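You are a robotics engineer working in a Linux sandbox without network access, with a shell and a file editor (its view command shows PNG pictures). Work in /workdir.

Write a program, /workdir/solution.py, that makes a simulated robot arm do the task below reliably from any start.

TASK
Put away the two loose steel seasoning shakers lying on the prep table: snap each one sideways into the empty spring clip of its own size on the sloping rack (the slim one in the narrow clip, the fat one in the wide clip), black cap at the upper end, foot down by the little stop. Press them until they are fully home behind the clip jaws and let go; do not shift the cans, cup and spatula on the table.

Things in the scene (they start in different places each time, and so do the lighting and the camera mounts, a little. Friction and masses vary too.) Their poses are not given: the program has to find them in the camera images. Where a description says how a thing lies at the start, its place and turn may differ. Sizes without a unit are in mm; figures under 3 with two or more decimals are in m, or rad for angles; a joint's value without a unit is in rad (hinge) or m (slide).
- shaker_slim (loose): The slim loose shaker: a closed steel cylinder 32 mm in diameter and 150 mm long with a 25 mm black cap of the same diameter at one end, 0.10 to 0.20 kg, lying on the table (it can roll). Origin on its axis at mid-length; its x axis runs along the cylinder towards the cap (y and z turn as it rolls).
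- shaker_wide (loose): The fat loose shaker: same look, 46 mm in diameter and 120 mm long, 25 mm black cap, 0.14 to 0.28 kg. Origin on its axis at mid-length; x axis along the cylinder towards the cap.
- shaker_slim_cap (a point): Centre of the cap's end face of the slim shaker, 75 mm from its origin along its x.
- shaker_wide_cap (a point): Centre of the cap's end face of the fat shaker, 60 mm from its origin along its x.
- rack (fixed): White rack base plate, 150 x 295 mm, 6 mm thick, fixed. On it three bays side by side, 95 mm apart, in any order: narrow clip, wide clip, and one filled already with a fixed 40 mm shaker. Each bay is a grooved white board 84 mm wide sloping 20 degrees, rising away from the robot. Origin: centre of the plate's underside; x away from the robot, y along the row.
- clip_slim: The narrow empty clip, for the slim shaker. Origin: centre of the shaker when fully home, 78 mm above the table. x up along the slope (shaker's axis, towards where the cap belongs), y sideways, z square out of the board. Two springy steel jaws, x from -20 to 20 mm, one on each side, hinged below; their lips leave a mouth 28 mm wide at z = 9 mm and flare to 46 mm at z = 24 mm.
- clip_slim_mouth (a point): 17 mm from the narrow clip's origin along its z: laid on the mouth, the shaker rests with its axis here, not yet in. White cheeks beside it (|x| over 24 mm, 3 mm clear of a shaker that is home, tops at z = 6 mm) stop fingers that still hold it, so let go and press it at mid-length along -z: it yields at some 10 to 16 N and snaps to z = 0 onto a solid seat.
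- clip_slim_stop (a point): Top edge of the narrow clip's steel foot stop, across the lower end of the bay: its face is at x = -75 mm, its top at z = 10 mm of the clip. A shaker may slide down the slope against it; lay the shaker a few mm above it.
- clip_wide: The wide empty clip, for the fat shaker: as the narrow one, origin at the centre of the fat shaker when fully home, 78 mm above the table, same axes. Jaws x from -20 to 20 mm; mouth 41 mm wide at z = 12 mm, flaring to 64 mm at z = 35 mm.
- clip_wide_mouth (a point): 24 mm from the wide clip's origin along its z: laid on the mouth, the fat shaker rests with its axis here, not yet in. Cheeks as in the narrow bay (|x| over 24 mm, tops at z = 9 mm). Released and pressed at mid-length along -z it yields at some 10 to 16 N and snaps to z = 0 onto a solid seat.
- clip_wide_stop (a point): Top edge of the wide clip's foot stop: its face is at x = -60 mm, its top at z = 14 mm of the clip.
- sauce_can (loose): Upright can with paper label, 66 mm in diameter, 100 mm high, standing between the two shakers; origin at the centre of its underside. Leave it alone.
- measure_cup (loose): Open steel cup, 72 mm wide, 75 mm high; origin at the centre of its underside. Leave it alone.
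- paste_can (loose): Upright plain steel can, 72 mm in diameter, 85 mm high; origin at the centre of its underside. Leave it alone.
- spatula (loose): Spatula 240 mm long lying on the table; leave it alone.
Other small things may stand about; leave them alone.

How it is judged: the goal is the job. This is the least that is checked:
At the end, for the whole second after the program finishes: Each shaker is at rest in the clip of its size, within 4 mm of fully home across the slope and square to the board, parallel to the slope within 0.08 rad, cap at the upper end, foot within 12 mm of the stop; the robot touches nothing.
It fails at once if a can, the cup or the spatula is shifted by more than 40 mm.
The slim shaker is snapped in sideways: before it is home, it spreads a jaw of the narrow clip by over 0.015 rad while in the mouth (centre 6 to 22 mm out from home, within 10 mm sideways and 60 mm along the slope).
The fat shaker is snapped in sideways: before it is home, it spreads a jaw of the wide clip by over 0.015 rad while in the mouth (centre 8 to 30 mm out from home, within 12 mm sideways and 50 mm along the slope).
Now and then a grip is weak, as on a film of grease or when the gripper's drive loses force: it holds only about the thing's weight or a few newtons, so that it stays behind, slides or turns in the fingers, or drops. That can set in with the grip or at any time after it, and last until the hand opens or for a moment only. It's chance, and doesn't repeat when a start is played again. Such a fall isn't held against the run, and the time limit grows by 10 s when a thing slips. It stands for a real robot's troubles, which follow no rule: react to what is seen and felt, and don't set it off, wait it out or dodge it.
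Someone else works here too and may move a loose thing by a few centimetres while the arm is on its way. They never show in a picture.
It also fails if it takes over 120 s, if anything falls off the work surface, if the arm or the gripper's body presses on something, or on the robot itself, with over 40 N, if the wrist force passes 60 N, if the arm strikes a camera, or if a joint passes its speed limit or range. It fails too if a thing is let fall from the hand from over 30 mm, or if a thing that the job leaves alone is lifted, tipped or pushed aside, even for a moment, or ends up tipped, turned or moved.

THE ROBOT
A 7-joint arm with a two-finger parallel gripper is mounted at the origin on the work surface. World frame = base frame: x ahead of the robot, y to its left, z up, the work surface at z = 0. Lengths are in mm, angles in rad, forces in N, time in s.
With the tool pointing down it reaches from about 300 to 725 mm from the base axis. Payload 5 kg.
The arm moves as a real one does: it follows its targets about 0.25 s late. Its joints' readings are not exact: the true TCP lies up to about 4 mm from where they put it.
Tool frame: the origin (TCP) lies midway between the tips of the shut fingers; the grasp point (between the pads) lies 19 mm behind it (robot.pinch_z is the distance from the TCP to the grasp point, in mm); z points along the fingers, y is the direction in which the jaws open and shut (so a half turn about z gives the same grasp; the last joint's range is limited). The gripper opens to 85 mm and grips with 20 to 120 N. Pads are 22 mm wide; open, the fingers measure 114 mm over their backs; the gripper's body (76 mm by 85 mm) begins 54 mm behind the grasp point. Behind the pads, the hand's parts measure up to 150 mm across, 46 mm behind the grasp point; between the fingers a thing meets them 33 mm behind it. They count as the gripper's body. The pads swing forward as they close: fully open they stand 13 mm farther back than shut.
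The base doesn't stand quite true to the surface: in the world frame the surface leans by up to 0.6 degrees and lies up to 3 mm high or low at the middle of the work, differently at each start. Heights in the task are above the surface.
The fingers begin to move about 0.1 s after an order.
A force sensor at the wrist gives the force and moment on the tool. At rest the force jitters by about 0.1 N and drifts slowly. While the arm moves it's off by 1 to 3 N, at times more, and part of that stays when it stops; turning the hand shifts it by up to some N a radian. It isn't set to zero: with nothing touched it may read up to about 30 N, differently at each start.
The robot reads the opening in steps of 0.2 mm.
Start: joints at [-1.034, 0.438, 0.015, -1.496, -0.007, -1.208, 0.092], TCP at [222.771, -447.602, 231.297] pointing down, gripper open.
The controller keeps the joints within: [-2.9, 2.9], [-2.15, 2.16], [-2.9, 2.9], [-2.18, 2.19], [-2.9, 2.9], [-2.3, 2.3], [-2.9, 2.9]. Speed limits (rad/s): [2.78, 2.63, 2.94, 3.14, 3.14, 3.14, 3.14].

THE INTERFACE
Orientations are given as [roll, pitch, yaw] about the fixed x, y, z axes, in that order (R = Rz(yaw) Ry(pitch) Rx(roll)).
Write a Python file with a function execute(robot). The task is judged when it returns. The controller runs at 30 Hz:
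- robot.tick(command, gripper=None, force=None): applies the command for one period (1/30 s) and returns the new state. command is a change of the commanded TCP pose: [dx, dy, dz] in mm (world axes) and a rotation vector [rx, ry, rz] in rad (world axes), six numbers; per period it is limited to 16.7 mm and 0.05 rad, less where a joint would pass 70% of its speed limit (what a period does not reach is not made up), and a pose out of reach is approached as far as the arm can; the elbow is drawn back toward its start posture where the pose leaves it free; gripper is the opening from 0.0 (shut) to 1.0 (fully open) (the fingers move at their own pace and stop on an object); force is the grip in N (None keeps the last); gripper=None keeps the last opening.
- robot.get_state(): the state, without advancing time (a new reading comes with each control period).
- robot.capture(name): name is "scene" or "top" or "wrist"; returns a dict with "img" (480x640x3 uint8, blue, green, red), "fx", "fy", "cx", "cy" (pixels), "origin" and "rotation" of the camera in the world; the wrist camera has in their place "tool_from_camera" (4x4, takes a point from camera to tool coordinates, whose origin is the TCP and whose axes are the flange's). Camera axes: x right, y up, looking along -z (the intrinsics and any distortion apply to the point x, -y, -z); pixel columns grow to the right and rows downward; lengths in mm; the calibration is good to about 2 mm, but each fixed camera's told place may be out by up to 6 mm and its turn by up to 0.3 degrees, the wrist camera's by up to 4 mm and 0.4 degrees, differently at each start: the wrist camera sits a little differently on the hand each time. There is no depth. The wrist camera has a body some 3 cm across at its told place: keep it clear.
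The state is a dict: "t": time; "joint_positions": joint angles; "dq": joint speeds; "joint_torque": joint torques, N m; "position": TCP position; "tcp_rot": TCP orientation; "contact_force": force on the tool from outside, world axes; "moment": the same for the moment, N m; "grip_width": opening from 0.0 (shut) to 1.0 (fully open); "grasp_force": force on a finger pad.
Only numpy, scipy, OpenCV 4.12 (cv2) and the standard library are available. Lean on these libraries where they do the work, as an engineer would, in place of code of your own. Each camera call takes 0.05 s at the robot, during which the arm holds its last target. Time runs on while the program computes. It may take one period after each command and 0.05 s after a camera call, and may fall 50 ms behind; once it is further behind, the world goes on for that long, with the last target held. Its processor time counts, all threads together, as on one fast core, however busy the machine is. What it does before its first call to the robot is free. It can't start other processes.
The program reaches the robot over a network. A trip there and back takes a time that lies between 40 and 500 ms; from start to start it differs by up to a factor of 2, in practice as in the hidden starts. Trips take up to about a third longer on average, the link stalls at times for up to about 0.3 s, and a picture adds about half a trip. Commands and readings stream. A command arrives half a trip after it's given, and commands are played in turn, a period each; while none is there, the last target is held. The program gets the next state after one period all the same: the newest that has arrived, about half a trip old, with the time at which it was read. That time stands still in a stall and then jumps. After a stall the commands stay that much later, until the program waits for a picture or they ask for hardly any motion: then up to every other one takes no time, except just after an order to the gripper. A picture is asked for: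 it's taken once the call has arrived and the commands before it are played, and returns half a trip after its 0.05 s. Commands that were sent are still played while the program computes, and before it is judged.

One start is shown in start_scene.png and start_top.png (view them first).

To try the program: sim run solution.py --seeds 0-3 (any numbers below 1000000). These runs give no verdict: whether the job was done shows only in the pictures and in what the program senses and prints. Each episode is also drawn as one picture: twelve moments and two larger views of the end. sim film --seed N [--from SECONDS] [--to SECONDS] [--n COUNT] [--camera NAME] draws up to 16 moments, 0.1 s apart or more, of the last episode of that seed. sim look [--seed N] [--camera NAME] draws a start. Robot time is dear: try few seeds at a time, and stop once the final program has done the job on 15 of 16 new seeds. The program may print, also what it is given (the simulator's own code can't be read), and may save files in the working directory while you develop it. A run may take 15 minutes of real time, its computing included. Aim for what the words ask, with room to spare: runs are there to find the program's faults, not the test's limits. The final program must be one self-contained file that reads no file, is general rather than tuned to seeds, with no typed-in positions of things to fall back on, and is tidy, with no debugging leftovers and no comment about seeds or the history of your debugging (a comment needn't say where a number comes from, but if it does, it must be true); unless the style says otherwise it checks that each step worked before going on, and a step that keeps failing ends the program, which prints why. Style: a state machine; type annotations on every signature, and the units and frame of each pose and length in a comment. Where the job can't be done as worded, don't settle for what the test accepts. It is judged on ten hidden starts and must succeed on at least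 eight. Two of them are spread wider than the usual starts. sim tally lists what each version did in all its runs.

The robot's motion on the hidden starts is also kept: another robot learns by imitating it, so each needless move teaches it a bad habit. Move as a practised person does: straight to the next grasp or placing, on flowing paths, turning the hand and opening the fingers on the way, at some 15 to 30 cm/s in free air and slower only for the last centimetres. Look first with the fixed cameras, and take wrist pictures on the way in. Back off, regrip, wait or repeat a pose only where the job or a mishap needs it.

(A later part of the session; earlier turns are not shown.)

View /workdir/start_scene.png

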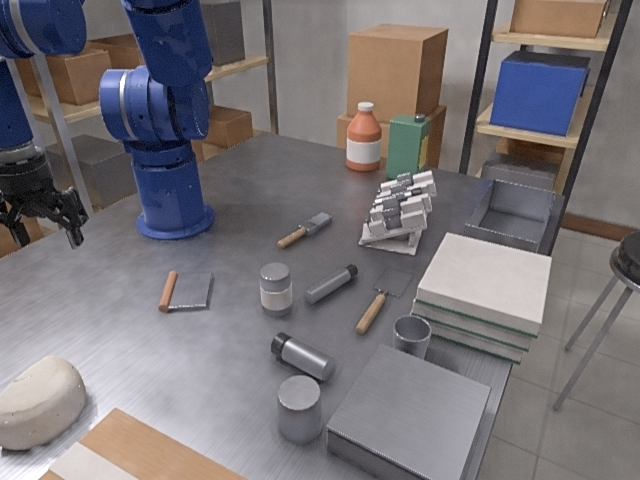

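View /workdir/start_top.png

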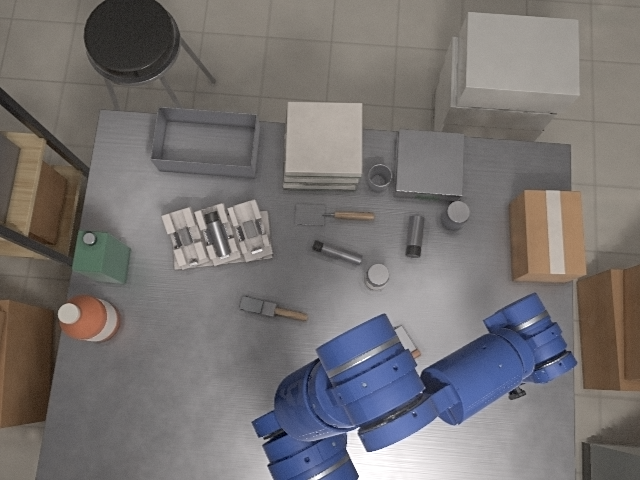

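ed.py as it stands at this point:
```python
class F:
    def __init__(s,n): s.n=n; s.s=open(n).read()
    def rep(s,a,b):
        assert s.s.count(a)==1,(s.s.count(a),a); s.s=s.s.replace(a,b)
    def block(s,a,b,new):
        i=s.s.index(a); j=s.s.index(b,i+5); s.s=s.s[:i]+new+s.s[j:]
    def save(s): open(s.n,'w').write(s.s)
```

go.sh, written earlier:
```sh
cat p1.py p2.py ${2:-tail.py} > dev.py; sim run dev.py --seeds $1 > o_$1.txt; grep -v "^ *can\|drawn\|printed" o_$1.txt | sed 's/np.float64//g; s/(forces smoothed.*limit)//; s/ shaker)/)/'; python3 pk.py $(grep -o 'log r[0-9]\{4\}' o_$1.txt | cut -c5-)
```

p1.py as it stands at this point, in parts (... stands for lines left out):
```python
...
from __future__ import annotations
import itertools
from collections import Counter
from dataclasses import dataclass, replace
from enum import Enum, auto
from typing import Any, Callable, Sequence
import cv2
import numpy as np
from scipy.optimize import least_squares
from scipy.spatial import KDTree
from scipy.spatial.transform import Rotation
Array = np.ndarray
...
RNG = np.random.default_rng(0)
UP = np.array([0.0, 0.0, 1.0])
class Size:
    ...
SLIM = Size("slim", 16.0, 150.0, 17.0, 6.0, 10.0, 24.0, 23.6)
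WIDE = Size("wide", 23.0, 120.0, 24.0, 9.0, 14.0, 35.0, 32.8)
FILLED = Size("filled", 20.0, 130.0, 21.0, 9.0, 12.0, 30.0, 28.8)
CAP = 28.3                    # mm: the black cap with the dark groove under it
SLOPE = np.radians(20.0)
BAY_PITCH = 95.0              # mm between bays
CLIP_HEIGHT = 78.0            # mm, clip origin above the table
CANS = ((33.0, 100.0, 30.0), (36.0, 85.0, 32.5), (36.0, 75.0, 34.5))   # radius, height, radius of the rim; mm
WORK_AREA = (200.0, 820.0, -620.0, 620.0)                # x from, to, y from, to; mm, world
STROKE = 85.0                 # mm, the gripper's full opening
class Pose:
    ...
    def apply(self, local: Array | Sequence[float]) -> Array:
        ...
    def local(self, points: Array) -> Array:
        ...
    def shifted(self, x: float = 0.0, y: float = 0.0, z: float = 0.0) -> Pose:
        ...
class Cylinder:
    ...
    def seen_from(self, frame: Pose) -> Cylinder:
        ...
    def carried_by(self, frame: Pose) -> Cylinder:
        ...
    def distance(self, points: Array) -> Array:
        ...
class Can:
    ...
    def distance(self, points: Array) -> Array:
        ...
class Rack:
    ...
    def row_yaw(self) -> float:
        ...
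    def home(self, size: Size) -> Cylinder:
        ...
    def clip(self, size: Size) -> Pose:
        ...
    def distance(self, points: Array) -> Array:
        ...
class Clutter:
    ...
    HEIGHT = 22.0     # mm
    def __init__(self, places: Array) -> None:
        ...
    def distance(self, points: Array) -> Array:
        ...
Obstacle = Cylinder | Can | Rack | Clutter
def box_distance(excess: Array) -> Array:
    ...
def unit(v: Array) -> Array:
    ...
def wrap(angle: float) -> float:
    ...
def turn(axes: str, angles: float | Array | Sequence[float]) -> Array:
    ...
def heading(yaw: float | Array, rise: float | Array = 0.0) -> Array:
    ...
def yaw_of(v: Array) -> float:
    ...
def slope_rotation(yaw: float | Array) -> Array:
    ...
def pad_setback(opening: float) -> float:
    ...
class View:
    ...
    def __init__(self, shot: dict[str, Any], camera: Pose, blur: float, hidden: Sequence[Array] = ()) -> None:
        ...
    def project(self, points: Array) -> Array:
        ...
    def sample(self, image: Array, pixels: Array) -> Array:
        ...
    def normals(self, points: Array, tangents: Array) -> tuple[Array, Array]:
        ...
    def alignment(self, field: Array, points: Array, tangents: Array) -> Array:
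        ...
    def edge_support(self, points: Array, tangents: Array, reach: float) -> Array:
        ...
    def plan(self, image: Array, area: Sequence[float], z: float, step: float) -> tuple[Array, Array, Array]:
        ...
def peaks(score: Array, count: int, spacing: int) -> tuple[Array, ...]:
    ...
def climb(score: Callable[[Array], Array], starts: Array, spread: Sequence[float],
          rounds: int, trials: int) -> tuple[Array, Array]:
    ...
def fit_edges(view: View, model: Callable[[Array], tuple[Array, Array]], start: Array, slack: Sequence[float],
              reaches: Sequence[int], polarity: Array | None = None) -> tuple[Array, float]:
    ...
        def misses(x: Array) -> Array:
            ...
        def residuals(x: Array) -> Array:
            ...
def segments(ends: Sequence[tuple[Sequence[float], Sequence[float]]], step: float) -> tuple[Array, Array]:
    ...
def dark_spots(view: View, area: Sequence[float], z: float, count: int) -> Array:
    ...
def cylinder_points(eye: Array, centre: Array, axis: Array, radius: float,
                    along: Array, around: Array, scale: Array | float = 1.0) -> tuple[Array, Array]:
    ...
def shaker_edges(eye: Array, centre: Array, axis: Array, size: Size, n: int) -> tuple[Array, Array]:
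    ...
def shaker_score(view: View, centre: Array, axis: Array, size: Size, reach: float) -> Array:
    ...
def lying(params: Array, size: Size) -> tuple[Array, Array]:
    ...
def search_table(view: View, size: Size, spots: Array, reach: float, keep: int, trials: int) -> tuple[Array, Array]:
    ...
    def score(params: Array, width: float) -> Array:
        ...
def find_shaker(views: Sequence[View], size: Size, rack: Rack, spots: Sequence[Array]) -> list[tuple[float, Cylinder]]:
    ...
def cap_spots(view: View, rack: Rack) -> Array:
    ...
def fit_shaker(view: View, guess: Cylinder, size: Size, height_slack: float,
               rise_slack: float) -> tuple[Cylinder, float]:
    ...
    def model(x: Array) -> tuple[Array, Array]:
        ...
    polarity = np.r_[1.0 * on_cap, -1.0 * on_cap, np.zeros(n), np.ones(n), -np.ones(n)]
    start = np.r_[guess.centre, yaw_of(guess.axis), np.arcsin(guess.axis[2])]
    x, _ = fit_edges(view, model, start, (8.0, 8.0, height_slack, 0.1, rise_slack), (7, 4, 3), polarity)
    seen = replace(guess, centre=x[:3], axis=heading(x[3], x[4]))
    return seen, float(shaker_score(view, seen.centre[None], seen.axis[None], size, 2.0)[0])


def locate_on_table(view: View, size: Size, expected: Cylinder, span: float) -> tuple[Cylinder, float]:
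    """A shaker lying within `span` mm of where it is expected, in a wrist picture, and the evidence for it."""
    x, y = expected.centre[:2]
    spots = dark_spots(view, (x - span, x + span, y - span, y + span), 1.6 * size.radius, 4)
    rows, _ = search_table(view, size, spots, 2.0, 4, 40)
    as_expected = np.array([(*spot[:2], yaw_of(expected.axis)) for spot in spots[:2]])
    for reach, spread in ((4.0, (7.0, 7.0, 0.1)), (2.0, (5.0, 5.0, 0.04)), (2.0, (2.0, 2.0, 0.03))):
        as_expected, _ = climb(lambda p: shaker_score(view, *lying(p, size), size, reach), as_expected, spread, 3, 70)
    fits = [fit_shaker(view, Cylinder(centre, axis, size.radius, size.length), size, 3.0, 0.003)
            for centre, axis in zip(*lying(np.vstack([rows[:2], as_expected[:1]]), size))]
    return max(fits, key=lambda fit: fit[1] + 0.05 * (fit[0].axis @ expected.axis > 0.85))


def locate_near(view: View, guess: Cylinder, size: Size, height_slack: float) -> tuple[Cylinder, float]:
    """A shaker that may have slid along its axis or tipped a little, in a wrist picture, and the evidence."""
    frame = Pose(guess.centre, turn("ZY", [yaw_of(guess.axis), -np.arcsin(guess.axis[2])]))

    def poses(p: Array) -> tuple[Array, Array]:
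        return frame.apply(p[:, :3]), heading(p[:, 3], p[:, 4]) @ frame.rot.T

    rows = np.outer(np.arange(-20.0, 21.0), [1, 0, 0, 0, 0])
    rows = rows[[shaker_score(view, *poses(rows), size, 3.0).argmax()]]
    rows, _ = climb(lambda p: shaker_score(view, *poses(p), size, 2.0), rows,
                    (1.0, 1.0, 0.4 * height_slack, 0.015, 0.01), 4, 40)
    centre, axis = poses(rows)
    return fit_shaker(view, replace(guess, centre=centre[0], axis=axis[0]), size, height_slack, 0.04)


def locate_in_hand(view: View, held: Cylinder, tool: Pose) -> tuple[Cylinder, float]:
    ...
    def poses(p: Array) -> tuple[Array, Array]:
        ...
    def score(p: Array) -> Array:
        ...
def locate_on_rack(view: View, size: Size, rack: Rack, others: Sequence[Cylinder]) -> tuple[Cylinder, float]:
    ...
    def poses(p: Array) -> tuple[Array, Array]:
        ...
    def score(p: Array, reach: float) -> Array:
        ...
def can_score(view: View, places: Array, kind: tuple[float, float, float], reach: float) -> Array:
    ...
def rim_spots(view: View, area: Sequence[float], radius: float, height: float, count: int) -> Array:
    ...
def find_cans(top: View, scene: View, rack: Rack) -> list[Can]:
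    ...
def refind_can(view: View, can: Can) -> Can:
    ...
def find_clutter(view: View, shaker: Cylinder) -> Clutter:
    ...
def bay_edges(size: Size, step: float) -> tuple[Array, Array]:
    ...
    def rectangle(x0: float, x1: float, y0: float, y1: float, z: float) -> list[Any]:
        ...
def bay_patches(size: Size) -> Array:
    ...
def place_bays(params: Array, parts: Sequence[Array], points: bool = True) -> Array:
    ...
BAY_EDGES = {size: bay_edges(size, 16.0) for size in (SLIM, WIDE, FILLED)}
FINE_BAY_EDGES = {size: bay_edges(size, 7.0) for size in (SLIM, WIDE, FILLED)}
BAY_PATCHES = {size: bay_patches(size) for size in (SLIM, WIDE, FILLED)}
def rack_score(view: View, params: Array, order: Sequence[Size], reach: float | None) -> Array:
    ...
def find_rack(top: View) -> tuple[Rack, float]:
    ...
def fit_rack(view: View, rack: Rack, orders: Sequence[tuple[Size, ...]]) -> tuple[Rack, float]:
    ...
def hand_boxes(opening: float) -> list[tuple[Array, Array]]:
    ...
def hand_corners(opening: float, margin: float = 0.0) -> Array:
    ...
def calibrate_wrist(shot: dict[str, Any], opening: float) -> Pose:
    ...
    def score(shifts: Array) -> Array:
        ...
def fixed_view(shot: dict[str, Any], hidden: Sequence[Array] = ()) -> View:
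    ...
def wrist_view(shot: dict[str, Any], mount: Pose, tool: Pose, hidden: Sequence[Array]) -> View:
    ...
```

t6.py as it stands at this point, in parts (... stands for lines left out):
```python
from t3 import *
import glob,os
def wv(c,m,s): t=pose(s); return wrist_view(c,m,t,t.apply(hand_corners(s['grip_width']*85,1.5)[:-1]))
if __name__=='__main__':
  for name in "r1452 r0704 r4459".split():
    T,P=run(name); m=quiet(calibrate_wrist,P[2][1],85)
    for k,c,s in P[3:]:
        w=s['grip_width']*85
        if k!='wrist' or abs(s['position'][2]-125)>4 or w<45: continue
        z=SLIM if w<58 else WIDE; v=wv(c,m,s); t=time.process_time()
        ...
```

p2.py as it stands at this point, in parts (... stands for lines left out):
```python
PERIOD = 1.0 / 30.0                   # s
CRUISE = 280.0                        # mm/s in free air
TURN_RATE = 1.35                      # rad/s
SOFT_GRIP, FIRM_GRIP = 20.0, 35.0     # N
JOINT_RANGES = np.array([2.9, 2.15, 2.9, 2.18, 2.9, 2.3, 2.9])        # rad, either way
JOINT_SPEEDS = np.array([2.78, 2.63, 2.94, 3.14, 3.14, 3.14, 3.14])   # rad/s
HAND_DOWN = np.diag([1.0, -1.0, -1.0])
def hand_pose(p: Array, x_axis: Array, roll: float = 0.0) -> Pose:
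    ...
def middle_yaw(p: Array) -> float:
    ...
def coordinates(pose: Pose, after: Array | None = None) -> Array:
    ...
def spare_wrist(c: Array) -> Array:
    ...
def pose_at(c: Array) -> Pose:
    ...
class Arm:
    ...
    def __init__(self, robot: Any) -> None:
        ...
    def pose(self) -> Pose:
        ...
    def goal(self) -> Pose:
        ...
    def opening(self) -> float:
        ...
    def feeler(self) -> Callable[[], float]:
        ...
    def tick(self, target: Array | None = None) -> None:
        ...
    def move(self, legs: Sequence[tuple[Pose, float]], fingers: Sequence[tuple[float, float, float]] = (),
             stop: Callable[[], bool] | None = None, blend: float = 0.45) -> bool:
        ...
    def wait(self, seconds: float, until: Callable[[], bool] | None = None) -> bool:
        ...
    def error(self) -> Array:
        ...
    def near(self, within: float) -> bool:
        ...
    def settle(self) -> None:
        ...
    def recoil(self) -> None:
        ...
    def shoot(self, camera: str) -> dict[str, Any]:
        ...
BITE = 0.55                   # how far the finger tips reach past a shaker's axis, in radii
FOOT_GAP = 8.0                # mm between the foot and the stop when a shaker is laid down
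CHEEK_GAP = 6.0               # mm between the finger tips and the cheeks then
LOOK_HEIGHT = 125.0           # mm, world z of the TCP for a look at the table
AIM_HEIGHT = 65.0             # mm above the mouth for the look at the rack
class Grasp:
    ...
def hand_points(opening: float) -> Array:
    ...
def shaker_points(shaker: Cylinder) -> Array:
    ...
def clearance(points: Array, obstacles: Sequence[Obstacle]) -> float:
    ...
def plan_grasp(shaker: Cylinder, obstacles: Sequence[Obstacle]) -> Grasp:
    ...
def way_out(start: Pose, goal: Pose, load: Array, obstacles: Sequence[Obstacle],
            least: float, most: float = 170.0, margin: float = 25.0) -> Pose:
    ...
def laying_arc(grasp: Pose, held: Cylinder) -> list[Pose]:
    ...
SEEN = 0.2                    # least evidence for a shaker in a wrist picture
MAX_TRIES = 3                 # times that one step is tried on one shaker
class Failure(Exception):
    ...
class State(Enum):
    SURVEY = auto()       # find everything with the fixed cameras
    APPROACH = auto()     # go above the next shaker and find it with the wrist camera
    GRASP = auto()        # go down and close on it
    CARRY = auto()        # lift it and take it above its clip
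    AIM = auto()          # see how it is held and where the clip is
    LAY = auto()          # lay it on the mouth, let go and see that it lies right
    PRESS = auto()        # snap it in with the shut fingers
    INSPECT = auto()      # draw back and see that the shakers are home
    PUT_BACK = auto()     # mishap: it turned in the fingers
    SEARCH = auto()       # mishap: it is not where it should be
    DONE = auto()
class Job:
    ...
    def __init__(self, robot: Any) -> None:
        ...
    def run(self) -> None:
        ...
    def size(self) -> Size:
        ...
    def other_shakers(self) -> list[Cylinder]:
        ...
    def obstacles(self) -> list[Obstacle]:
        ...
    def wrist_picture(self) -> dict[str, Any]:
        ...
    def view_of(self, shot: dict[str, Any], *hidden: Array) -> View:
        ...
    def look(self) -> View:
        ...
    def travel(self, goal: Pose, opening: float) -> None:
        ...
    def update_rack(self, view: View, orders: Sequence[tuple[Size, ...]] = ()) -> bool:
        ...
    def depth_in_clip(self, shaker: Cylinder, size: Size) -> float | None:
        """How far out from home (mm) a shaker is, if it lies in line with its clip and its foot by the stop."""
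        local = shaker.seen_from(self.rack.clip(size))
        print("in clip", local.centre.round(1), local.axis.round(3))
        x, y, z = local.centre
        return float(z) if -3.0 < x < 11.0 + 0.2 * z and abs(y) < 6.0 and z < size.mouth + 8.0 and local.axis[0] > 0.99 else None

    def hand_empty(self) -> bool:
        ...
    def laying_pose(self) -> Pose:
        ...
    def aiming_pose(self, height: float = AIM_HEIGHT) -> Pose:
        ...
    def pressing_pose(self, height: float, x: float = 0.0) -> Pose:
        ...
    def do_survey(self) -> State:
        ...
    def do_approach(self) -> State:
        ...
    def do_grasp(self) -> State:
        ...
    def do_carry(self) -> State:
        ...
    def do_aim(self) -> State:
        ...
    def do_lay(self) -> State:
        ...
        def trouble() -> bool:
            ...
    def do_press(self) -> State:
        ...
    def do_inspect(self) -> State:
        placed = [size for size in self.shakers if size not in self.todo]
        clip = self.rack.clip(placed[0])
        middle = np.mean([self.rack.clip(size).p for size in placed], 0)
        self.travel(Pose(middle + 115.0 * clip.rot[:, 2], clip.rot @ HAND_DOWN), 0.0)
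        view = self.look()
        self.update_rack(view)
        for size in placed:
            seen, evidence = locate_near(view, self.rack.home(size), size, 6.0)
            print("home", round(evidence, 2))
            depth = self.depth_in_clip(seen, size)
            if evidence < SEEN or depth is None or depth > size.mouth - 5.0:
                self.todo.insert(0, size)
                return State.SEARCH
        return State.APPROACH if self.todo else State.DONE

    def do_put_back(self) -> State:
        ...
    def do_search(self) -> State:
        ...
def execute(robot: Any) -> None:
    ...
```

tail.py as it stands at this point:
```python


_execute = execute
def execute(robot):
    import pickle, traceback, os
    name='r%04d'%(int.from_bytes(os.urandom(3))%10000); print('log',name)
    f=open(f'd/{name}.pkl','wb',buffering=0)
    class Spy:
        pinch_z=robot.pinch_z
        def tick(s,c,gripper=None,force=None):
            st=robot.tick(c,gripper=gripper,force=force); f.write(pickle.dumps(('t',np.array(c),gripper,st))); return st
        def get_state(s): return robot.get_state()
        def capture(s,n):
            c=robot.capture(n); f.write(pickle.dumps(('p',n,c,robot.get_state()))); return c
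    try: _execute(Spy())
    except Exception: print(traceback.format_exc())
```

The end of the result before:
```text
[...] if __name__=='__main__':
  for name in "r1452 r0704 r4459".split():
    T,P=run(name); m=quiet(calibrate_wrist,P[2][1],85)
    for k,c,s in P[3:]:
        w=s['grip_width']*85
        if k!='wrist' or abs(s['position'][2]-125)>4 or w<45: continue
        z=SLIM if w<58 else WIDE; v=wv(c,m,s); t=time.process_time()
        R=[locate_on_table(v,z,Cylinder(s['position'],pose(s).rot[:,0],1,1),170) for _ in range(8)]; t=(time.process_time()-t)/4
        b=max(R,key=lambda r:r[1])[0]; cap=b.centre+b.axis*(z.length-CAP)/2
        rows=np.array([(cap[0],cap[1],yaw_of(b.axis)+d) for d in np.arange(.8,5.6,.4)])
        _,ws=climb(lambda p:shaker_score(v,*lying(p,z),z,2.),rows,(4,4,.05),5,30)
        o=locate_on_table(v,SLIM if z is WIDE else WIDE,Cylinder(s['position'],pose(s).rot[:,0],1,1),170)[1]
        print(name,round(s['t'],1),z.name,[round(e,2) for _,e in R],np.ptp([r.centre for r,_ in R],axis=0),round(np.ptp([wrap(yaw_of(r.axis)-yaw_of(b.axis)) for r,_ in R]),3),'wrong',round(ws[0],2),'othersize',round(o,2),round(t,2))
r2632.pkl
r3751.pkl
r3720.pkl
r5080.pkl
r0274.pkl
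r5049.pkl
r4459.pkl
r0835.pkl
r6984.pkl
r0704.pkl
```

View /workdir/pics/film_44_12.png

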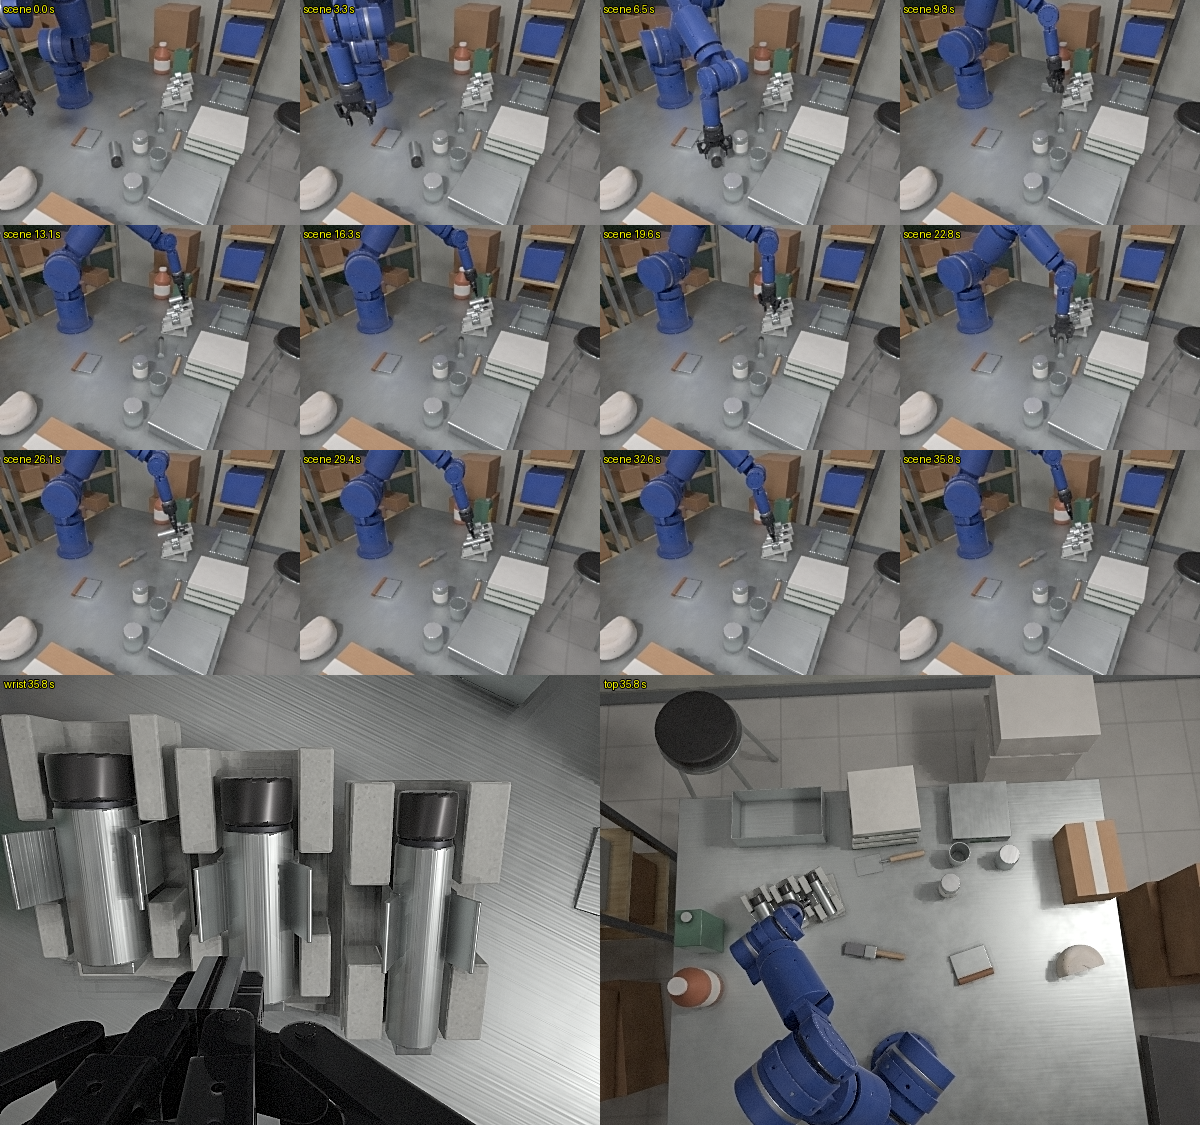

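```bash
cd /workdir && cat t3.py | head -20; cat > e.py <<'E'
from ed import F
f=F('p1.py')
f.block('def locate_on_table','def locate_near','''def locate_on_table(view: View, size: Size, expected: Cylinder, span: float) -> tuple[Cylinder, float]:
    """A shaker lying within `span` mm of where it is expected, in a wrist picture, and the evidence for it."""
    def score(p: Array, reach: float) -> Array:
        return shaker_score(view, *lying(p, size), size, reach) + 0.05 * (heading(p[:, 2]) @ expected.axis > 0.85)

    x, y = expected.centre[:2]
    spots = dark_spots(view, (x - span, x + span, y - span, y + span), 1.6 * size.radius, 4)
    anyhow, _ = search_table(view, size, spots, 2.0, 3, 30)
    as_expected = np.array([(*spot[:2], yaw_of(expected.axis)) for spot in spots[:2]])
    as_expected, _ = climb(lambda p: score(p, 4.0), as_expected, (7.0, 7.0, 0.1), 3, 70)
    rows, _ = climb(lambda p: score(p, 2.0), np.vstack([anyhow[:2], as_expected]), (4.0, 4.0, 0.04), 3, 50)
    # Streaks on the steel pass for an outline, so poses beside the best one are tried as well.
    side = np.r_[heading(rows[0, 2] + np.pi / 2)[:2], 0.0]
    rows = rows[0] + [(0.0, 0.0, veer) + shift * side
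                      for shift in np.arange(-8.0, 8.1, 1.0) for veer in np.arange(-0.16, 0.161, 0.016)]
    rows, _ = climb(lambda p: score(p, 2.0), rows[np.argsort(-score(rows, 2.0))[:3]], (1.5, 1.5, 0.01), 3, 30)
    centre, axis = lying(rows[:1], size)
    return fit_shaker(view, Cylinder(centre[0], axis[0], size.radius, size.length), size, 3.0, 0.003)


''')
f.save()
E
cp p1.py p1.bak; sed -i 's/"r1452 r0704 r4459"/"r1452 r0704 r4459 r2632 r3751 r3720 r5080 r0274 r5049 r0835 r6984"/; s#-t)/4#-t)/8#' t6.py; export OMP_NUM_THREADS=1; python3 t6.py; python3 e.py; echo; python3 t6.py
```

```text
from t1 import *
from u import run
import p1,io,contextlib
exec(open('p2.py').read())
def quiet(f,*a):
    with contextlib.redirect_stdout(io.StringIO()): return f(*a)
def pose(s): return Pose(s['position'],turn('xyz',s['tcp_rot']))
def extra(view,rack):
    pts,tan=zip(*[FINE_BAY_EDGES[z] for z in rack.order]); x=np.r_[rack.centre,rack.row_yaw,rack.bay_yaw]
    px,n=view.normals(place_bays(x[None],pts)[0],place_bays(x[None],tan,False)[0])
    o=np.arange(-3,3.1,.25); sl=np.abs((view.sample(view.gradient,px[:,None]+o[:,None]*n[:,None])*n[:,None]).sum(-1)); k=sl.argmax(1); ok=(sl.max(1)>.03)&(k>0)&(k<24)
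    return px,n,o[k],ok
if __name__=='__main__':
  A=[]
  for name in ('r9290','r4868','r1340','r7291'):
    T,P=run(name); m=calibrate_wrist(P[2][1],85); rack,_=quiet(find_rack,fixed_view(P[0][1]))
    for k,c,s in P[3:]:
        if s['position'][1]<100: continue
        w=s['grip_width']*85; hid=[]
        if 25<w<50: z=SLIM if w<38 else WIDE; hid=[pose(s).apply(surface_points(Cylinder(np.array([38,0,-6.]),np.array([1.,0,0]),z.radius+1,z.length)))]
r1452 4.2 slim [0.31, 0.31, 0.31, 0.31, 0.31, 0.31, 0.31, 0.31] [0.02 0.02 0.07] 0.001 wrong 0.21 othersize 0.14 0.15
r1452 20.5 slim [0.27, 0.27, 0.27, 0.28, 0.27, 0.27, 0.28, 0.27] [0.02 0.01 0.1 ] 0.001 wrong 0.2 othersize 0.17 0.14
r1452 36.7 slim [0.27, 0.27, 0.27, 0.28, 0.28, 0.26, 0.27, 0.27] [2.85 0.4  0.12] 0.044 wrong 0.21 othersize 0.19 0.17
r1452 52.9 slim [0.3, 0.3, 0.3, 0.3, 0.3, 0.3, 0.3, 0.3] [0.02 0.01 0.08] 0.0 wrong 0.2 othersize 0.18 0.14
r0704 5.5 wide [0.39, 0.39, 0.39, 0.39, 0.39, 0.39, 0.39, 0.39] [0.02 0.01 0.11] 0.001 wrong 0.22 othersize 0.27 0.13
r0704 24.7 wide [0.39, 0.39, 0.39, 0.39, 0.39, 0.39, 0.39, 0.39] [0.04 0.01 0.1 ] 0.001 wrong 0.23 othersize 0.3 0.12
r0704 40.4 slim [0.4, 0.4, 0.4, 0.4, 0.4, 0.4, 0.4, 0.4] [0.06 0.05 0.16] 0.001 wrong 0.23 othersize 0.27 0.14
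r4459 5.2 slim [0.41, 0.41, 0.3, 0.3, 0.41, 0.41, 0.41, 0.41] [5.9  3.18 0.39] 0.086 wrong 0.21 othersize 0.28 0.15
r4459 19.5 wide [0.5, 0.5, 0.5, 0.5, 0.5, 0.5, 0.5, 0.5] [0.02 0.01 0.02] 0.0 wrong 0.2 othersize 0.3 0.14
r2632 4.9 wide [0.47, 0.47, 0.47, 0.47, 0.47, 0.47, 0.47, 0.47] [0.02 0.01 0.06] 0.0 wrong 0.19 othersize 0.25 0.12
r2632 21.6 slim [0.42, 0.42, 0.42, 0.42, 0.42, 0.42, 0.42, 0.42] [0.01 0.02 0.08] 0.0 wrong 0.25 othersize 0.18 0.12
r3751 5.1 slim [0.34, 0.34, 0.34, 0.34, 0.34, 0.34, 0.34, 0.34] [0.03 0.02 0.15] 0.0 wrong 0.23 othersize 0.18 0.14
r3751 20.0 wide [0.39, 0.39, 0.39, 0.39, 0.39, 0.39, 0.39, 0.39] [0.01 0.02 0.04] 0.0 wrong 0.19 othersize 0.28 0.13
r3720 5.3 slim [0.38, 0.38, 0.38, 0.38, 0.38, 0.38, 0.38, 0.38] [0.02 0.02 0.17] 0.001 wrong 0.21 othersize 0.19 0.13
r3720 21.9 wide [0.36, 0.36, 0.36, 0.36, 0.36, 0.36, 0.36, 0.36] [0.02 0.02 0.09] 0.0 wrong 0.2 othersize 0.31 0.14
r5080 4.4 slim [0.34, 0.34, 0.34, 0.34, 0.34, 0.34, 0.34, 0.34] [0.01 0.01 0.06] 0.0 wrong 0.23 othersize 0.22 0.14
r5080 20.0 wide [0.45, 0.45, 0.45, 0.45, 0.45, 0.45, 0.45, 0.45] [0.03 0.02 0.05] 0.001 wrong 0.21 othersize 0.23 0.21
r0274 4.9 wide [0.39, 0.39, 0.39, 0.39, 0.39, 0.39, 0.39, 0.39] [0.05 0.03 0.14] 0.001 wrong 0.19 othersize 0.24 0.15
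r0274 21.0 slim [0.39, 0.39, 0.39, 0.39, 0.39, 0.34, 0.39, 0.39] [6.86 3.41 0.26] 0.009 wrong 0.21 othersize 0.24 0.17
r5049 4.7 wide [0.33, 0.33, 0.33, 0.33, 0.33, 0.33, 0.33, 0.33] [0.04 0.02 0.12] 0.001 wrong 0.17 othersize 0.28 0.14
r5049 19.3 slim [0.42, 0.41, 0.41, 0.42, 0.41, 0.42, 0.42, 0.41] [0.08 0.1  0.27] 0.003 wrong 0.23 othersize 0.18 0.19
r0835 4.3 wide [0.48, 0.47, 0.47, 0.47, 0.47, 0.47, 0.47, 0.47] [0.01 0.02 0.11] 0.0 wrong 0.18 othersize 0.3 0.13
r0835 20.4 slim [0.42, 0.42, 0.42, 0.42, 0.42, 0.42, 0.42, 0.42] [0.02 0.01 0.1 ] 0.001 wrong 0.2 othersize 0.21 0.14
r6984 4.3 slim [0.41, 0.41, 0.41, 0.41, 0.41, 0.41, 0.41, 0.41] [0.01 0.02 0.14] 0.0 wrong 0.22 othersize 0.2 0.14
r6984 7.0 slim [0.41, 0.41, 0.41, 0.41, 0.41, 0.41, 0.41, 0.41] [0.02 0.03 0.11] 0.0 wrong 0.22 othersize 0.18 0.13
r6984 10.8 slim [0.43, 0.43, 0.43, 0.43, 0.43, 0.43, 0.43, 0.43] [0.02 0.02 0.06] 0.0 wrong 0.21 othersize 0.11 0.15
r6984 13.5 slim [0.36, 0.36, 0.36, 0.36, 0.36, 0.36, 0.36, 0.36] [0.3  0.09 1.16] 0.003 wrong 0.22 othersize 0.19 0.14
r6984 29.4 wide [0.39, 0.39, 0.39, 0.39, 0.39, 0.39, 0.39, 0.39] [0.02 0.02 0.08] 0.0 wrong 0.18 othersize 0.27 0.14
r6984 43.7 wide [0.34, 0.34, 0.34, 0.34, 0.34, 0.34, 0.34, 0.34] [0.01 0.02 0.09] 0.0 wrong 0.17 othersize 0.28 0.12

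r1452 4.2 slim [0.31, 0.31, 0.31, 0.31, 0.31, 0.31, 0.31, 0.31] [0.01 0.02 0.11] 0.001 wrong 0.21 othersize 0.14 0.08
r1452 20.5 slim [0.28, 0.27, 0.27, 0.27, 0.27, 0.27, 0.27, 0.27] [0.01 0.01 0.12] 0.001 wrong 0.2 othersize 0.17 0.08
r1452 36.7 slim [0.27, 0.27, 0.27, 0.27, 0.27, 0.28, 0.27, 0.27] [0.02 0.02 0.11] 0.001 wrong 0.21 othersize 0.19 0.08
r1452 52.9 slim [0.3, 0.3, 0.3, 0.3, 0.3, 0.3, 0.3, 0.3] [0.02 0.01 0.08] 0.0 wrong 0.21 othersize 0.18 0.07
r0704 5.5 wide [0.39, 0.39, 0.39, 0.39, 0.39, 0.39, 0.39, 0.39] [0.02 0.02 0.1 ] 0.001 wrong 0.22 othersize 0.26 0.07
r0704 24.7 wide [0.39, 0.39, 0.39, 0.39, 0.39, 0.39, 0.39, 0.39] [0.02 0.01 0.08] 0.0 wrong 0.22 othersize 0.28 0.07
r0704 40.4 slim [0.4, 0.4, 0.4, 0.4, 0.4, 0.4, 0.4, 0.4] [0.01 0.04 0.07] 0.001 wrong 0.23 othersize 0.27 0.08
r4459 5.2 slim [0.41, 0.41, 0.41, 0.41, 0.41, 0.41, 0.41, 0.41] [0.01 0.03 0.11] 0.001 wrong 0.21 othersize 0.27 0.08
r4459 19.5 wide [0.5, 0.5, 0.5, 0.5, 0.5, 0.5, 0.5, 0.5] [0.03 0.01 0.06] 0.001 wrong 0.2 othersize 0.29 0.07
r2632 4.9 wide [0.47, 0.47, 0.47, 0.47, 0.47, 0.47, 0.47, 0.47] [0.02 0.01 0.05] 0.0 wrong 0.19 othersize 0.25 0.07
r2632 21.6 slim [0.42, 0.42, 0.42, 0.42, 0.42, 0.42, 0.42, 0.42] [0.01 0.02 0.05] 0.0 wrong 0.25 othersize 0.2 0.07
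r3751 5.1 slim [0.34, 0.34, 0.34, 0.34, 0.34, 0.34, 0.34, 0.34] [0.04 0.02 0.19] 0.001 wrong 0.24 othersize 0.18 0.07
r3751 20.0 wide [0.39, 0.39, 0.39, 0.39, 0.39, 0.39, 0.39, 0.39] [0.01 0.02 0.13] 0.0 wrong 0.2 othersize 0.28 0.07
r3720 5.3 slim [0.38, 0.38, 0.38, 0.38, 0.38, 0.38, 0.38, 0.38] [0.02 0.02 0.06] 0.0 wrong 0.22 othersize 0.16 0.07
r3720 21.9 wide [0.36, 0.36, 0.36, 0.36, 0.36, 0.36, 0.36, 0.36] [0.03 0.02 0.1 ] 0.001 wrong 0.19 othersize 0.31 0.08
r5080 4.4 slim [0.34, 0.34, 0.34, 0.34, 0.34, 0.34, 0.34, 0.34] [0.02 0.01 0.07] 0.0 wrong 0.23 othersize 0.22 0.07
r5080 20.0 wide [0.45, 0.45, 0.45, 0.45, 0.45, 0.45, 0.45, 0.45] [0.04 0.05 0.03] 0.002 wrong 0.21 othersize 0.23 0.1
r0274 4.9 wide [0.39, 0.39, 0.39, 0.39, 0.39, 0.39, 0.39, 0.39] [0.05 0.04 0.13] 0.002 wrong 0.19 othersize 0.24 0.08
r0274 21.0 slim [0.39, 0.39, 0.39, 0.39, 0.39, 0.39, 0.39, 0.39] [0.02 0.01 0.07] 0.001 wrong 0.21 othersize 0.23 0.08
r5049 4.7 wide [0.33, 0.33, 0.33, 0.33, 0.33, 0.33, 0.33, 0.33] [0.03 0.01 0.09] 0.0 wrong 0.19 othersize 0.26 0.08
r5049 19.3 slim [0.42, 0.41, 0.41, 0.41, 0.41, 0.41, 0.42, 0.42] [0.11 0.14 0.33] 0.003 wrong 0.23 othersize 0.18 0.09
r0835 4.3 wide [0.47, 0.47, 0.48, 0.47, 0.47, 0.47, 0.47, 0.47] [0.01 0.03 0.11] 0.001 wrong 0.18 othersize 0.3 0.08
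r0835 20.4 slim [0.42, 0.42, 0.42, 0.42, 0.42, 0.42, 0.42, 0.42] [0.03 0.02 0.15] 0.0 wrong 0.19 othersize 0.21 0.07
r6984 4.3 slim [0.41, 0.41, 0.41, 0.41, 0.41, 0.41, 0.41, 0.41] [0.02 0.03 0.07] 0.001 wrong 0.23 othersize 0.2 0.08
r6984 7.0 slim [0.41, 0.41, 0.41, 0.41, 0.41, 0.41, 0.41, 0.41] [0.01 0.01 0.08] 0.0 wrong 0.23 othersize 0.18 0.07
r6984 10.8 slim [0.43, 0.43, 0.43, 0.43, 0.43, 0.43, 0.43, 0.43] [0.02 0.01 0.08] 0.001 wrong 0.22 othersize 0.14 0.09
r6984 13.5 slim [0.36, 0.36, 0.36, 0.36, 0.36, 0.36, 0.36, 0.36] [0.3  0.11 1.14] 0.003 wrong 0.22 othersize 0.19 0.08
r6984 29.4 wide [0.39, 0.39, 0.39, 0.39, 0.39, 0.39, 0.39, 0.39] [0.02 0.03 0.14] 0.0 wrong 0.18 othersize 0.27 0.08
r6984 43.7 wide [0.34, 0.34, 0.34, 0.34, 0.34, 0.34, 0.34, 0.34] [0.02 0.01 0.05] 0.0 wrong 0.17 othersize 0.28 0.07
```

```bash
cd /workdir && cat o_*.txt | grep -i "upset" | cut -c1-200; sim tally | tail -40 | cut -c1-220; cat o_9-14.txt | head -60 | cut -c1-200
```

```text
  peaks (forces smoothed over 0.04 s; joint_speed as a share of its limit): {'wrist_N': 17.32, 'joint_speed': 0.49}; upsets: ['shaker_slim was moved 19 mm at 9.1 s']
  peaks (forces smoothed over 0.04 s; joint_speed as a share of its limit): {'wrist_N': 16.28, 'joint_speed': 0.49}; upsets: ['shaker_slim was moved 19 mm at 9.0 s']
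  peaks (forces smoothed over 0.04 s; joint_speed as a share of its limit): {'wrist_N': 11.15, 'joint_speed': 0.49}; upsets: ['shaker_slim was moved 25 mm at 2.6 s']
  peaks (forces smoothed over 0.04 s; joint_speed as a share of its limit): {'wrist_N': 12.17, 'joint_speed': 0.29}; upsets: ['shaker_slim was moved 16 mm at 3.8 s']
  peaks (forces smoothed over 0.04 s; joint_speed as a share of its limit): {'wrist_N': 22.0, 'joint_speed': 0.49}; upsets: ['shaker_slim was moved 22 mm at 3.2 s']
  peaks (forces smoothed over 0.04 s; joint_speed as a share of its limit): {'wrist_N': 13.49, 'joint_speed': 0.4}; upsets: ['shaker_slim was moved 32 mm at 2.7 s']
version 1, cap.py: 1 runs, on seeds 0; peak wrist force 0 N, highest fall 0 mm, largest shift of a thing to be left alone 0 mm
version 2, cap.py: 15 runs, on seeds 1-15; peak wrist force 0 N, highest fall 0 mm, largest shift of a thing to be left alone 0 mm
version 3, survey.py: 1 runs, on seeds 0; peak wrist force 2 N, highest fall 0 mm, largest shift of a thing to be left alone 0 mm
version 4, dev.py: 2 runs, on seeds 0-1; peak wrist force 60 N, highest fall 1 mm, largest shift of a thing to be left alone 0 mm
version 5, dev.py: 1 runs, on seeds 0; peak wrist force 60 N, highest fall 0 mm, largest shift of a thing to be left alone 0 mm
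version 6, dev.py: 4 runs, on seeds 0-3; peak wrist force 61 N, highest fall 2 mm, largest shift of a thing to be left alone 0 mm
version 7, dev.py: 4 runs, on seeds 0-3; peak wrist force 44 N, highest fall 2 mm, largest shift of a thing to be left alone 0 mm
version 8, dev.py: 3 runs, on seeds 0-2; peak wrist force 25 N, highest fall 1 mm, largest shift of a thing to be left alone 0 mm
version 9, dev.py: 7 runs, on seeds 2-8; peak wrist force 40 N, highest fall 4 mm, largest shift of a thing to be left alone 0 mm
version 10, dev.py: 6 runs, on seeds 9-14; peak wrist force 22 N, highest fall 3 mm, largest shift of a thing to be left alone 0 mm
The program as it stands hasn't run.
seed 9: ran (33.99 s, 1.83 s of it while the program computed)
  peaks (forces smoothed over 0.04 s; joint_speed as a share of its limit): {'wrist_N': 22.0, 'joint_speed': 0.49}; upsets: ['shaker_slim was moved 22 mm at 3.2 s']
  printed:
    log r5080
      0.0 s  survey
    wrist [-0.7 -2.2  1.9] 0.9324324324324325
    can 0.82 [ 655.60269613 -386.34246029] (36.0, 85.0, 32.5)
    can 0.74 [ 672.88787977 -230.02557874] (33.0, 100.0, 30.0)
    can 0.66 [ 565.17298993 -167.67540016] (33.0, 100.0, 30.0)
      1.1 s  approach (slim shaker)
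    seen 0.34 [ 511.1 -308.9   13.3] [-20.3 -22.7  -2.7] -0.03 [-0.39  0.8  -0.06 -1.21  0.05 -1.13  2.14]
      4.4 s  grasp (slim shaker)
    grasp [-32.   -0.   -9.5] [ 483.25 -324.76    3.8    -2.62   -0.      0.  ] 50.0 60
      6.2 s  carry (slim shaker)
     10.1 s  aim (slim shaker)
    held 0.48 [-35.7   0.4 -11.1] [-32.   -0.   -9.5] [ 0.999 -0.023  0.043]
    [np.float64(0.54), np.float64(0.45)]
    rack 0.87 [572.9 327.8  74.6] [-3.4 -3.  -3.4] 0.02 0.201
     11.1 s  lay (slim shaker)
    lay -0.4 [-0.5 -1.   3.2 -0.  -0.   0. ]
    rack 0.88 [571.5 326.9  73.9] [-1.4 -0.9 -0.7] 0.007 0.205
    laid 0.32
    in clip [ 5.5  0.1 17.7] [ 1.    -0.001 -0.027]
     14.7 s  press (slim shaker)
    press 10.9 7.7 11.4/30.0/0.1 8.3/24.9/0.3 6.5/19.5/0.1 5.5/14.2/10.9 5.3/10.7/6.7 4.0/8.4/3.7 2.6/6.6/1.2 2.0/6.0/0.4 2.0/5.2/0.2 2.0/3.9/0.1
     16.6 s  approach (wide shaker)
    seen 0.45 [579.2 -15.3  20.3] [-0.7 -7.  -2.7] 0.01 [ 0.14  0.78 -0.15 -1.28  0.12 -1.1   0.99]
     20.0 s  grasp (wide shaker)
    grasp [-32.   -0.  -15.1] [596.33 -42.3    5.14  -1.    -0.     0.  ] 64.0 28
     21.9 s  carry (wide shaker)
     24.2 s  aim (wide shaker)
    held 0.35 [-33.6  -0.6 -16.1] [-32.   -0.  -15.1] [0.999 0.014 0.03 ]
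    rack 0.97 [567.9 327.2  70.1] [-3.6  0.2 -3.8] -0.006 0.204
     25.2 s  lay (wide shaker)
    lay 0.6 [-0.1 -1.9  3.4  0.  -0.  -0. ]
    rack 0.87 [567.9 325.9  71.8] [-0.  -1.2  1.8] -0.004 0.195
    laid 0.29
    in clip [ 4.4 -1.  27.3] [ 1.     0.004 -0.019]
     28.8 s  press (wide shaker)
    press 12.0 13.4 17.3/34.9/0.2 11.8/34.2/0.5 8.5/27.9/0.4 6.7/22.1/11.9 5.6/15.8/5.8 5.2/11.4/1.2 4.5/8.8/0.3 4.5/7.1/0.1 4.5/6.4/0.2
     30.4 s  inspect
    rack 0.83 [569.4 326.8  73.9] [1.5 0.8 2.1] 0.004 0.198
    home 0.33
    in clip [-0.1  0.  -1.9] [ 1.    -0.003 -0.007]
    home 0.33
    in clip [-0.3 -0.3  5.8] [ 0.997  0.06  -0.044]
    Both shakers are home.
seed 10: ran (33.33 s, 1.84 s of it while the program computed)
  peaks (forces smoothed over 0.04 s; joint_speed as a share of its limit): {'wrist_N': 12.85, 'joint_speed': 0.36}
  printed:
    log r5049
      0.0 s  survey
    wrist [ 1.6  1.8 -0.6] 0.918918918918919
    can 0.85 [ 676.48905793 -414.54011371] (36.0, 85.0, 32.5)
    can 0.82 [ 523.34670379 -207.68713246] (33.0, 100.0, 30.0)
    can 0.63 [ 666.45406044 -270.80142934] (36.0, 85.0, 32.5)
      1.2 s  approach (wide shaker)
    seen 0.33 [ 557.1 -394.8   20.6] [-1.9 -5.6 -2.4] 0.0 [-0.73  0.89  0.42 -1.   -0.33 -1.31 -1.02]
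    recan [ 676.48905793 -414.54011371] [-1.01281191 -2.81072172] 0.21
      4.7 s  grasp (wide shaker)
```

```bash
cd /workdir && grep -h -A1 "^ *laid\|^ *home" o_2-8.txt o_9-14.txt | grep -v "^--" | paste - - | cut -c1-120; cat tr.py pk.py
```

```text
    laid 0.32	    in clip [ 5.5  0.1 17.7] [ 1.    -0.001 -0.027]
    laid 0.29	    in clip [ 4.4 -1.  27.3] [ 1.     0.004 -0.019]
    home 0.33	    in clip [-0.1  0.  -1.9] [ 1.    -0.003 -0.007]
    home 0.33	    in clip [-0.3 -0.3  5.8] [ 0.997  0.06  -0.044]
    laid 0.25	    in clip [ 4.  -1.1 25.5] [ 1.     0.009 -0.022]
    laid 0.32	    in clip [ 8.5 -0.5 18.6] [ 1.     0.012 -0.018]
    home 0.38	    in clip [-0.  -2.7 -4.3] [0.999 0.027 0.026]
    home 0.31	    in clip [ 1.8  1.4 10.4] [1.    0.01  0.017]
    laid 0.41	    in clip [ 5.7  0.4 16.8] [ 0.999  0.016 -0.034]
    laid 0.37	    in clip [ 6.1 -0.5 26.2] [ 0.999  0.005 -0.033]
    home 0.49	    in clip [-0.1 -1.7 -2.6] [0.999 0.036 0.   ]
    home 0.35	    in clip [1.5 0.6 5.7] [1.    0.008 0.016]
    laid 0.28	    in clip [ 4.   1.6 20.5] [ 1.    -0.003 -0.002]
    laid 0.36	    in clip [10.8  1.  16.5] [ 1.    -0.017  0.002]
    home 0.46	    in clip [ 0.9  2.1 -0.7] [1.    0.001 0.025]
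    home 0.46	    in clip [-0.5  2.5 -2.2] [ 1.     0.01  -0.016]
    laid 0.35	    in clip [ 8.4 -0.2 16.3] [ 1.     0.006 -0.005]
    laid 0.31	    in clip [ 5.4 -0.2 25.4] [ 1.     0.002 -0.019]
    home 0.29	    in clip [-0.2 -2.   1. ] [ 0.999  0.027 -0.017]
    home 0.25	    in clip [-0.2  1.  -3.2] [ 1.    -0.012  0.005]
    laid 0.25	    in clip [ 2.2  0.6 24.7] [ 1.     0.    -0.017]
    laid 0.28	    in clip [ 3.   1.4 16.3] [ 1.    -0.012 -0.012]
    home 0.3	    in clip [-0.   3.8 -3.7] [1.    0.002 0.01 ]
    home 0.3	    in clip [-0.3 -2.1 -1. ] [1.    0.017 0.008]
from u import *; import sys
np.set_printoptions(precision=1,suppress=True,floatmode='fixed')
T,P=run(sys.argv[1]); a,b=map(float,sys.argv[2:4]); k=int(sys.argv[4]) if len(sys.argv)>4 else 1
c=P[2][2]['position'].copy(); f0=None
for i,(d,g,s) in enumerate(T):
    c=c+d[:3]
    if a<=s['t']<=b and (i%k==0 or g is not None):
        if f0 is None: f0=s['contact_force'];m0=s['moment']
        R=Ro.from_euler('xyz',s['tcp_rot']).as_matrix()
        print(f"{s['t']:.2f}",c,s['position'],'F',(s['contact_force']-f0),'M',(s['moment']-m0)@R*100,f"w {s['grip_width']*85:.1f} g {s['grasp_force']:.0f}",'' if g is None else g)
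from u import *; import sys
for n in sys.argv[1:]:
    T,P=run(n); F=np.array([s['contact_force'] for _,_,s in T]); t=np.array([s['t'] for _,_,s in T])
    from scipy.ndimage import median_filter
    d=np.linalg.norm(F-median_filter(F,(61,1),mode='nearest'),axis=1); out=[]
    while d.max()>8: i=d.argmax(); out.append((float(round(t[i],1)),int(d[i]))); d[np.abs(t-t[i])<1]=0
    print(n,sorted(out))
grep: o_2-8.txt: No such file or directory
```

```bash
cd /workdir && cat > e.py <<'E'
from ed import F
f=F('p2.py')
f.rep("11.0 + 0.2 * z","10.5 + 0.35 * z")
f.rep("depth > size.mouth - 5.0","depth > size.mouth - 4.0")
f.save()
E
python3 e.py
cat > inj.py <<'E'
import sys
t=open('tail.py').read()
# mode, start (s after firm grip), duration, extra opening
delay,dur,extra=map(float,sys.argv[1:4]); nth=int(sys.argv[4]) if len(sys.argv)>4 else 1
t=t.replace("""        def tick(s,c,gripper=None,force=None):
""",f"""        n=0; k=None; last=(1.,20.); w=0
        def tick(s,c,gripper=None,force=None):
            if gripper is not None:
                s.last=(gripper,force)
                if force==35.:
                    s.n+=1
                    if s.n=={nth}: s.k=0
            if s.k is not None:
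                s.k+=1
                if s.k==round({delay}*30): 
                    w=robot.get_state()['grip_width']*85; d=32 if w<39 else 46
                    gripper=(d+{extra})/85; force=20.; print('INJECT',robot.get_state()['t'],w)
                if s.k==round(({delay}+{dur})*30): gripper,force=s.last; s.k=None
""")
open('tail_i.py','w').write(t)
E
python3 inj.py 1.2 0.8 -0.6; bash go.sh 16-17 tail_i.py | cut -c1-170 | grep -v "^ *rack\|^ *\[(\|^ *wrist"
```

```text
seed 16: ran (34.62 s, 1.64 s of it while the program computed)
  peaks : {'wrist_N': 16.02, 'joint_speed': 0.5}; upsets: ['shaker_slim was moved 20 mm at 3.1 s']
    log r2298
      0.0 s  survey
      1.2 s  approach (slim)
    seen 0.34 [ 591.6 -381.7   15. ] [15.4 -6.6 -1. ] 0.03 [-0.53  0.99  0.04 -0.8  -0.04 -1.35  2.3 ]
    recan [ 682.36351845 -457.86491719] [-2.93348329 -1.27008903] 0.07
      4.7 s  grasp (slim)
    grasp [-32.   -0.   -9.5] [ 561.78 -393.43    5.48   -2.77   -0.      0.  ] 50.0 44
      6.5 s  carry (slim)
    INJECT 7.9417 30.560187353629978
     10.2 s  aim (slim)
    held 0.54 [-36.   -0.6  -9.1] [-32.   -0.   -9.5] [ 1.    -0.007 -0.013]
     11.6 s  lay (slim)
    lay 0.3 [-0.8 -1.6  3.6  0.  -0.  -0. ]
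    laid 0.31
    in clip [ 5.3 -0.1 17.9] [ 1.     0.    -0.008]
     15.5 s  press (slim)
    press 10.8 9.3 10.0/29.3/0.3 7.5/24.8/0.1 6.1/19.5/0.1 5.5/14.2/8.5 5.5/11.7/5.5 4.4/8.2/0.8 3.3/6.9/0.2 3.1/6.4/0.0 3.1/6.0/0.2 3.1/4.9/-0.0
     17.4 s  approach (wide)
    seen 0.45 [561.5  42.7  24.6] [-0.5  3.4  1.6] 0.0 [ 0.04  0.65  0.16 -1.47 -0.11 -1.03 -0.89]
     20.1 s  grasp (wide)
    grasp [-32.    0.  -15.1] [575.32  71.56   9.48   1.12   0.     0.  ] 64.0 28
     21.9 s  carry (wide)
     24.1 s  aim (wide)
    held 0.35 [-32.5   1.  -17. ] [-32.    0.  -15.1] [ 0.998 -0.035  0.058]
     25.2 s  lay (wide)
    lay 0.0 [-1.  -0.8  3.2  0.  -0.  -0. ]
    laid 0.25
    in clip [ 4.9  0.9 24.2] [ 1.    -0.007 -0.004]
     28.9 s  press (wide)
    press 11.3 10.7 17.3/37.5/0.2 11.8/37.2/0.6 8.5/33.0/0.6 6.6/24.8/0.6 5.6/17.4/8.3 5.5/12.6/4.1 3.6/9.4/1.1 2.4/7.5/0.5 2.0/6.7/0.4 2.0/5.5/0.6 2.0/4.0/0.2
     30.9 s  inspect
    home 0.41
    in clip [1.7 3.4 1.2] [ 0.999 -0.011  0.041]
    home 0.49
    in clip [-0.9  1.9 -1.7] [ 1.     0.007 -0.028]
    Both shakers are home.
seed 17: ran (72.03 s, 1.88 s of it while the program computed)
  peaks : {'wrist_N': 16.28, 'joint_speed': 0.55}
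    log r5021
      0.0 s  survey
      1.4 s  approach (wide)
    seen 0.34 [ 375.7 -316.    24. ] [3.8 0.1 1. ] 0.14 [-0.38  0.68 -0.38 -1.55  0.29 -0.97  2.77]
      5.5 s  grasp (wide)
    grasp [-32.   -0.  -15.1] [ 347.   -301.91    8.87   -3.6     0.      0.  ] 64.0 51
      7.4 s  carry (wide)
    INJECT 8.9917 44.47868852459017
     11.7 s  aim (wide)
    held 0.5 [-34.1  -0.7  -2. ] [-32.   -0.  -15.1] [ 0.932  0.043 -0.359]
     13.2 s  put_back (wide)
    resync False [ 1.962e+00  5.954e+00  2.981e+00 -2.600e-02 -1.100e-02 -2.000e-03]
     22.4 s  approach (wide)
    seen 0.35 [ 376.5 -321.4   25. ] [ 0.7 -5.4 -2.1] -0.12 [-1.07  0.44  0.62 -1.89 -0.32 -0.92 -2.86]
     24.5 s  grasp (wide)
    grasp [-32.   -0.  -15.1] [ 349.69 -303.89    9.82   -3.72    0.      0.  ] 64.0 53
     26.3 s  carry (wide)
     29.5 s  aim (wide)
    held 0.27 [-31.2  -0.1  -0.7] [-32.   -0.  -15.1] [ 0.906  0.045 -0.421]
     30.9 s  put_back (wide)
     38.6 s  approach (wide)
    seen 0.36 [ 372.8 -326.3   24. ] [-3.7 -4.9 -4. ] -0.16 [-0.9   0.47  0.38 -1.8  -0.21 -0.92 -2.86]
     40.8 s  grasp (wide)
    grasp [-32.    0.  -15.1] [ 349.16 -304.7     8.84    2.4     0.      0.  ] 64.0 57
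     42.6 s  carry (wide)
     45.8 s  aim (wide)
    held 0.33 [-30.4   3.7 -15.7] [-32.    0.  -15.1] [ 0.996 -0.087  0.017]
     46.9 s  lay (wide)
    lay 1.1 [-1.  -0.   3.4  0.   0.  -0. ]
    laid 0.33
    in clip [ 6.7 -1.  24.9] [ 1.     0.005 -0.002]
     50.8 s  press (wide)
    press 10.3 13.8 14.3/35.4/-0.2 9.9/35.3/0.5 7.4/30.6/0.1 6.0/22.8/10.3 5.5/15.4/4.2 5.2/11.6/0.2 4.8/8.6/-0.2 4.8/6.8/-0.0
     52.4 s  approach (slim)
    seen 0.4 [ 410.6 -135.3   17. ] [-3.5 -3.   1. ] 0.08 [ 0.09  0.6  -0.44 -1.71  0.32 -0.9   1.7 ]
    recan [ 497.00374527 -155.01009821] [-0.81236021 -3.79881999] 0.18
     56.5 s  grasp (slim)
    grasp [-44.   -0.   -9.5] [ 388.21 -173.19    7.43   -2.1     0.      0.  ] 50.0 16
     58.4 s  carry (slim)
     61.3 s  aim (slim)
    held 0.45 [-45.3  -0.5 -13.6] [-44.   -0.   -9.5] [0.996 0.012 0.088]
     62.5 s  lay (slim)
    lay 0.3 [-0.9 -0.5  3.7  0.   0.  -0. ]
    laid 0.32
    in clip [ 5.9 -0.1 17.3] [ 1.     0.005 -0.009]
     66.4 s  press (slim)
    press 9.3 8.5 9.5/28.2/0.1 7.2/24.5/0.3 5.9/19.4/0.2 5.5/14.5/8.9 5.3/10.3/4.7 3.7/8.5/2.4 2.5/6.2/0.0 2.2/5.8/0.1 2.2/5.3/0.0 2.2/4.2/0.2
     68.3 s  inspect
    home 0.38
    in clip [ 0.1 -2.5 -3.1] [0.999 0.021 0.035]
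    home 0.3
    in clip [0.2 0.2 2.5] [ 1.    -0.001  0.007]
    Both shakers are home.
2 run
r2298 [(7.1, 19), (16.6, 10), (22.5, 15), (30.0, 10)]
r5021 [(8.1, 8), (26.9, 16), (34.9, 8), (43.2, 21), (51.8, 10), (59.0, 10), (67.5, 9)]
```

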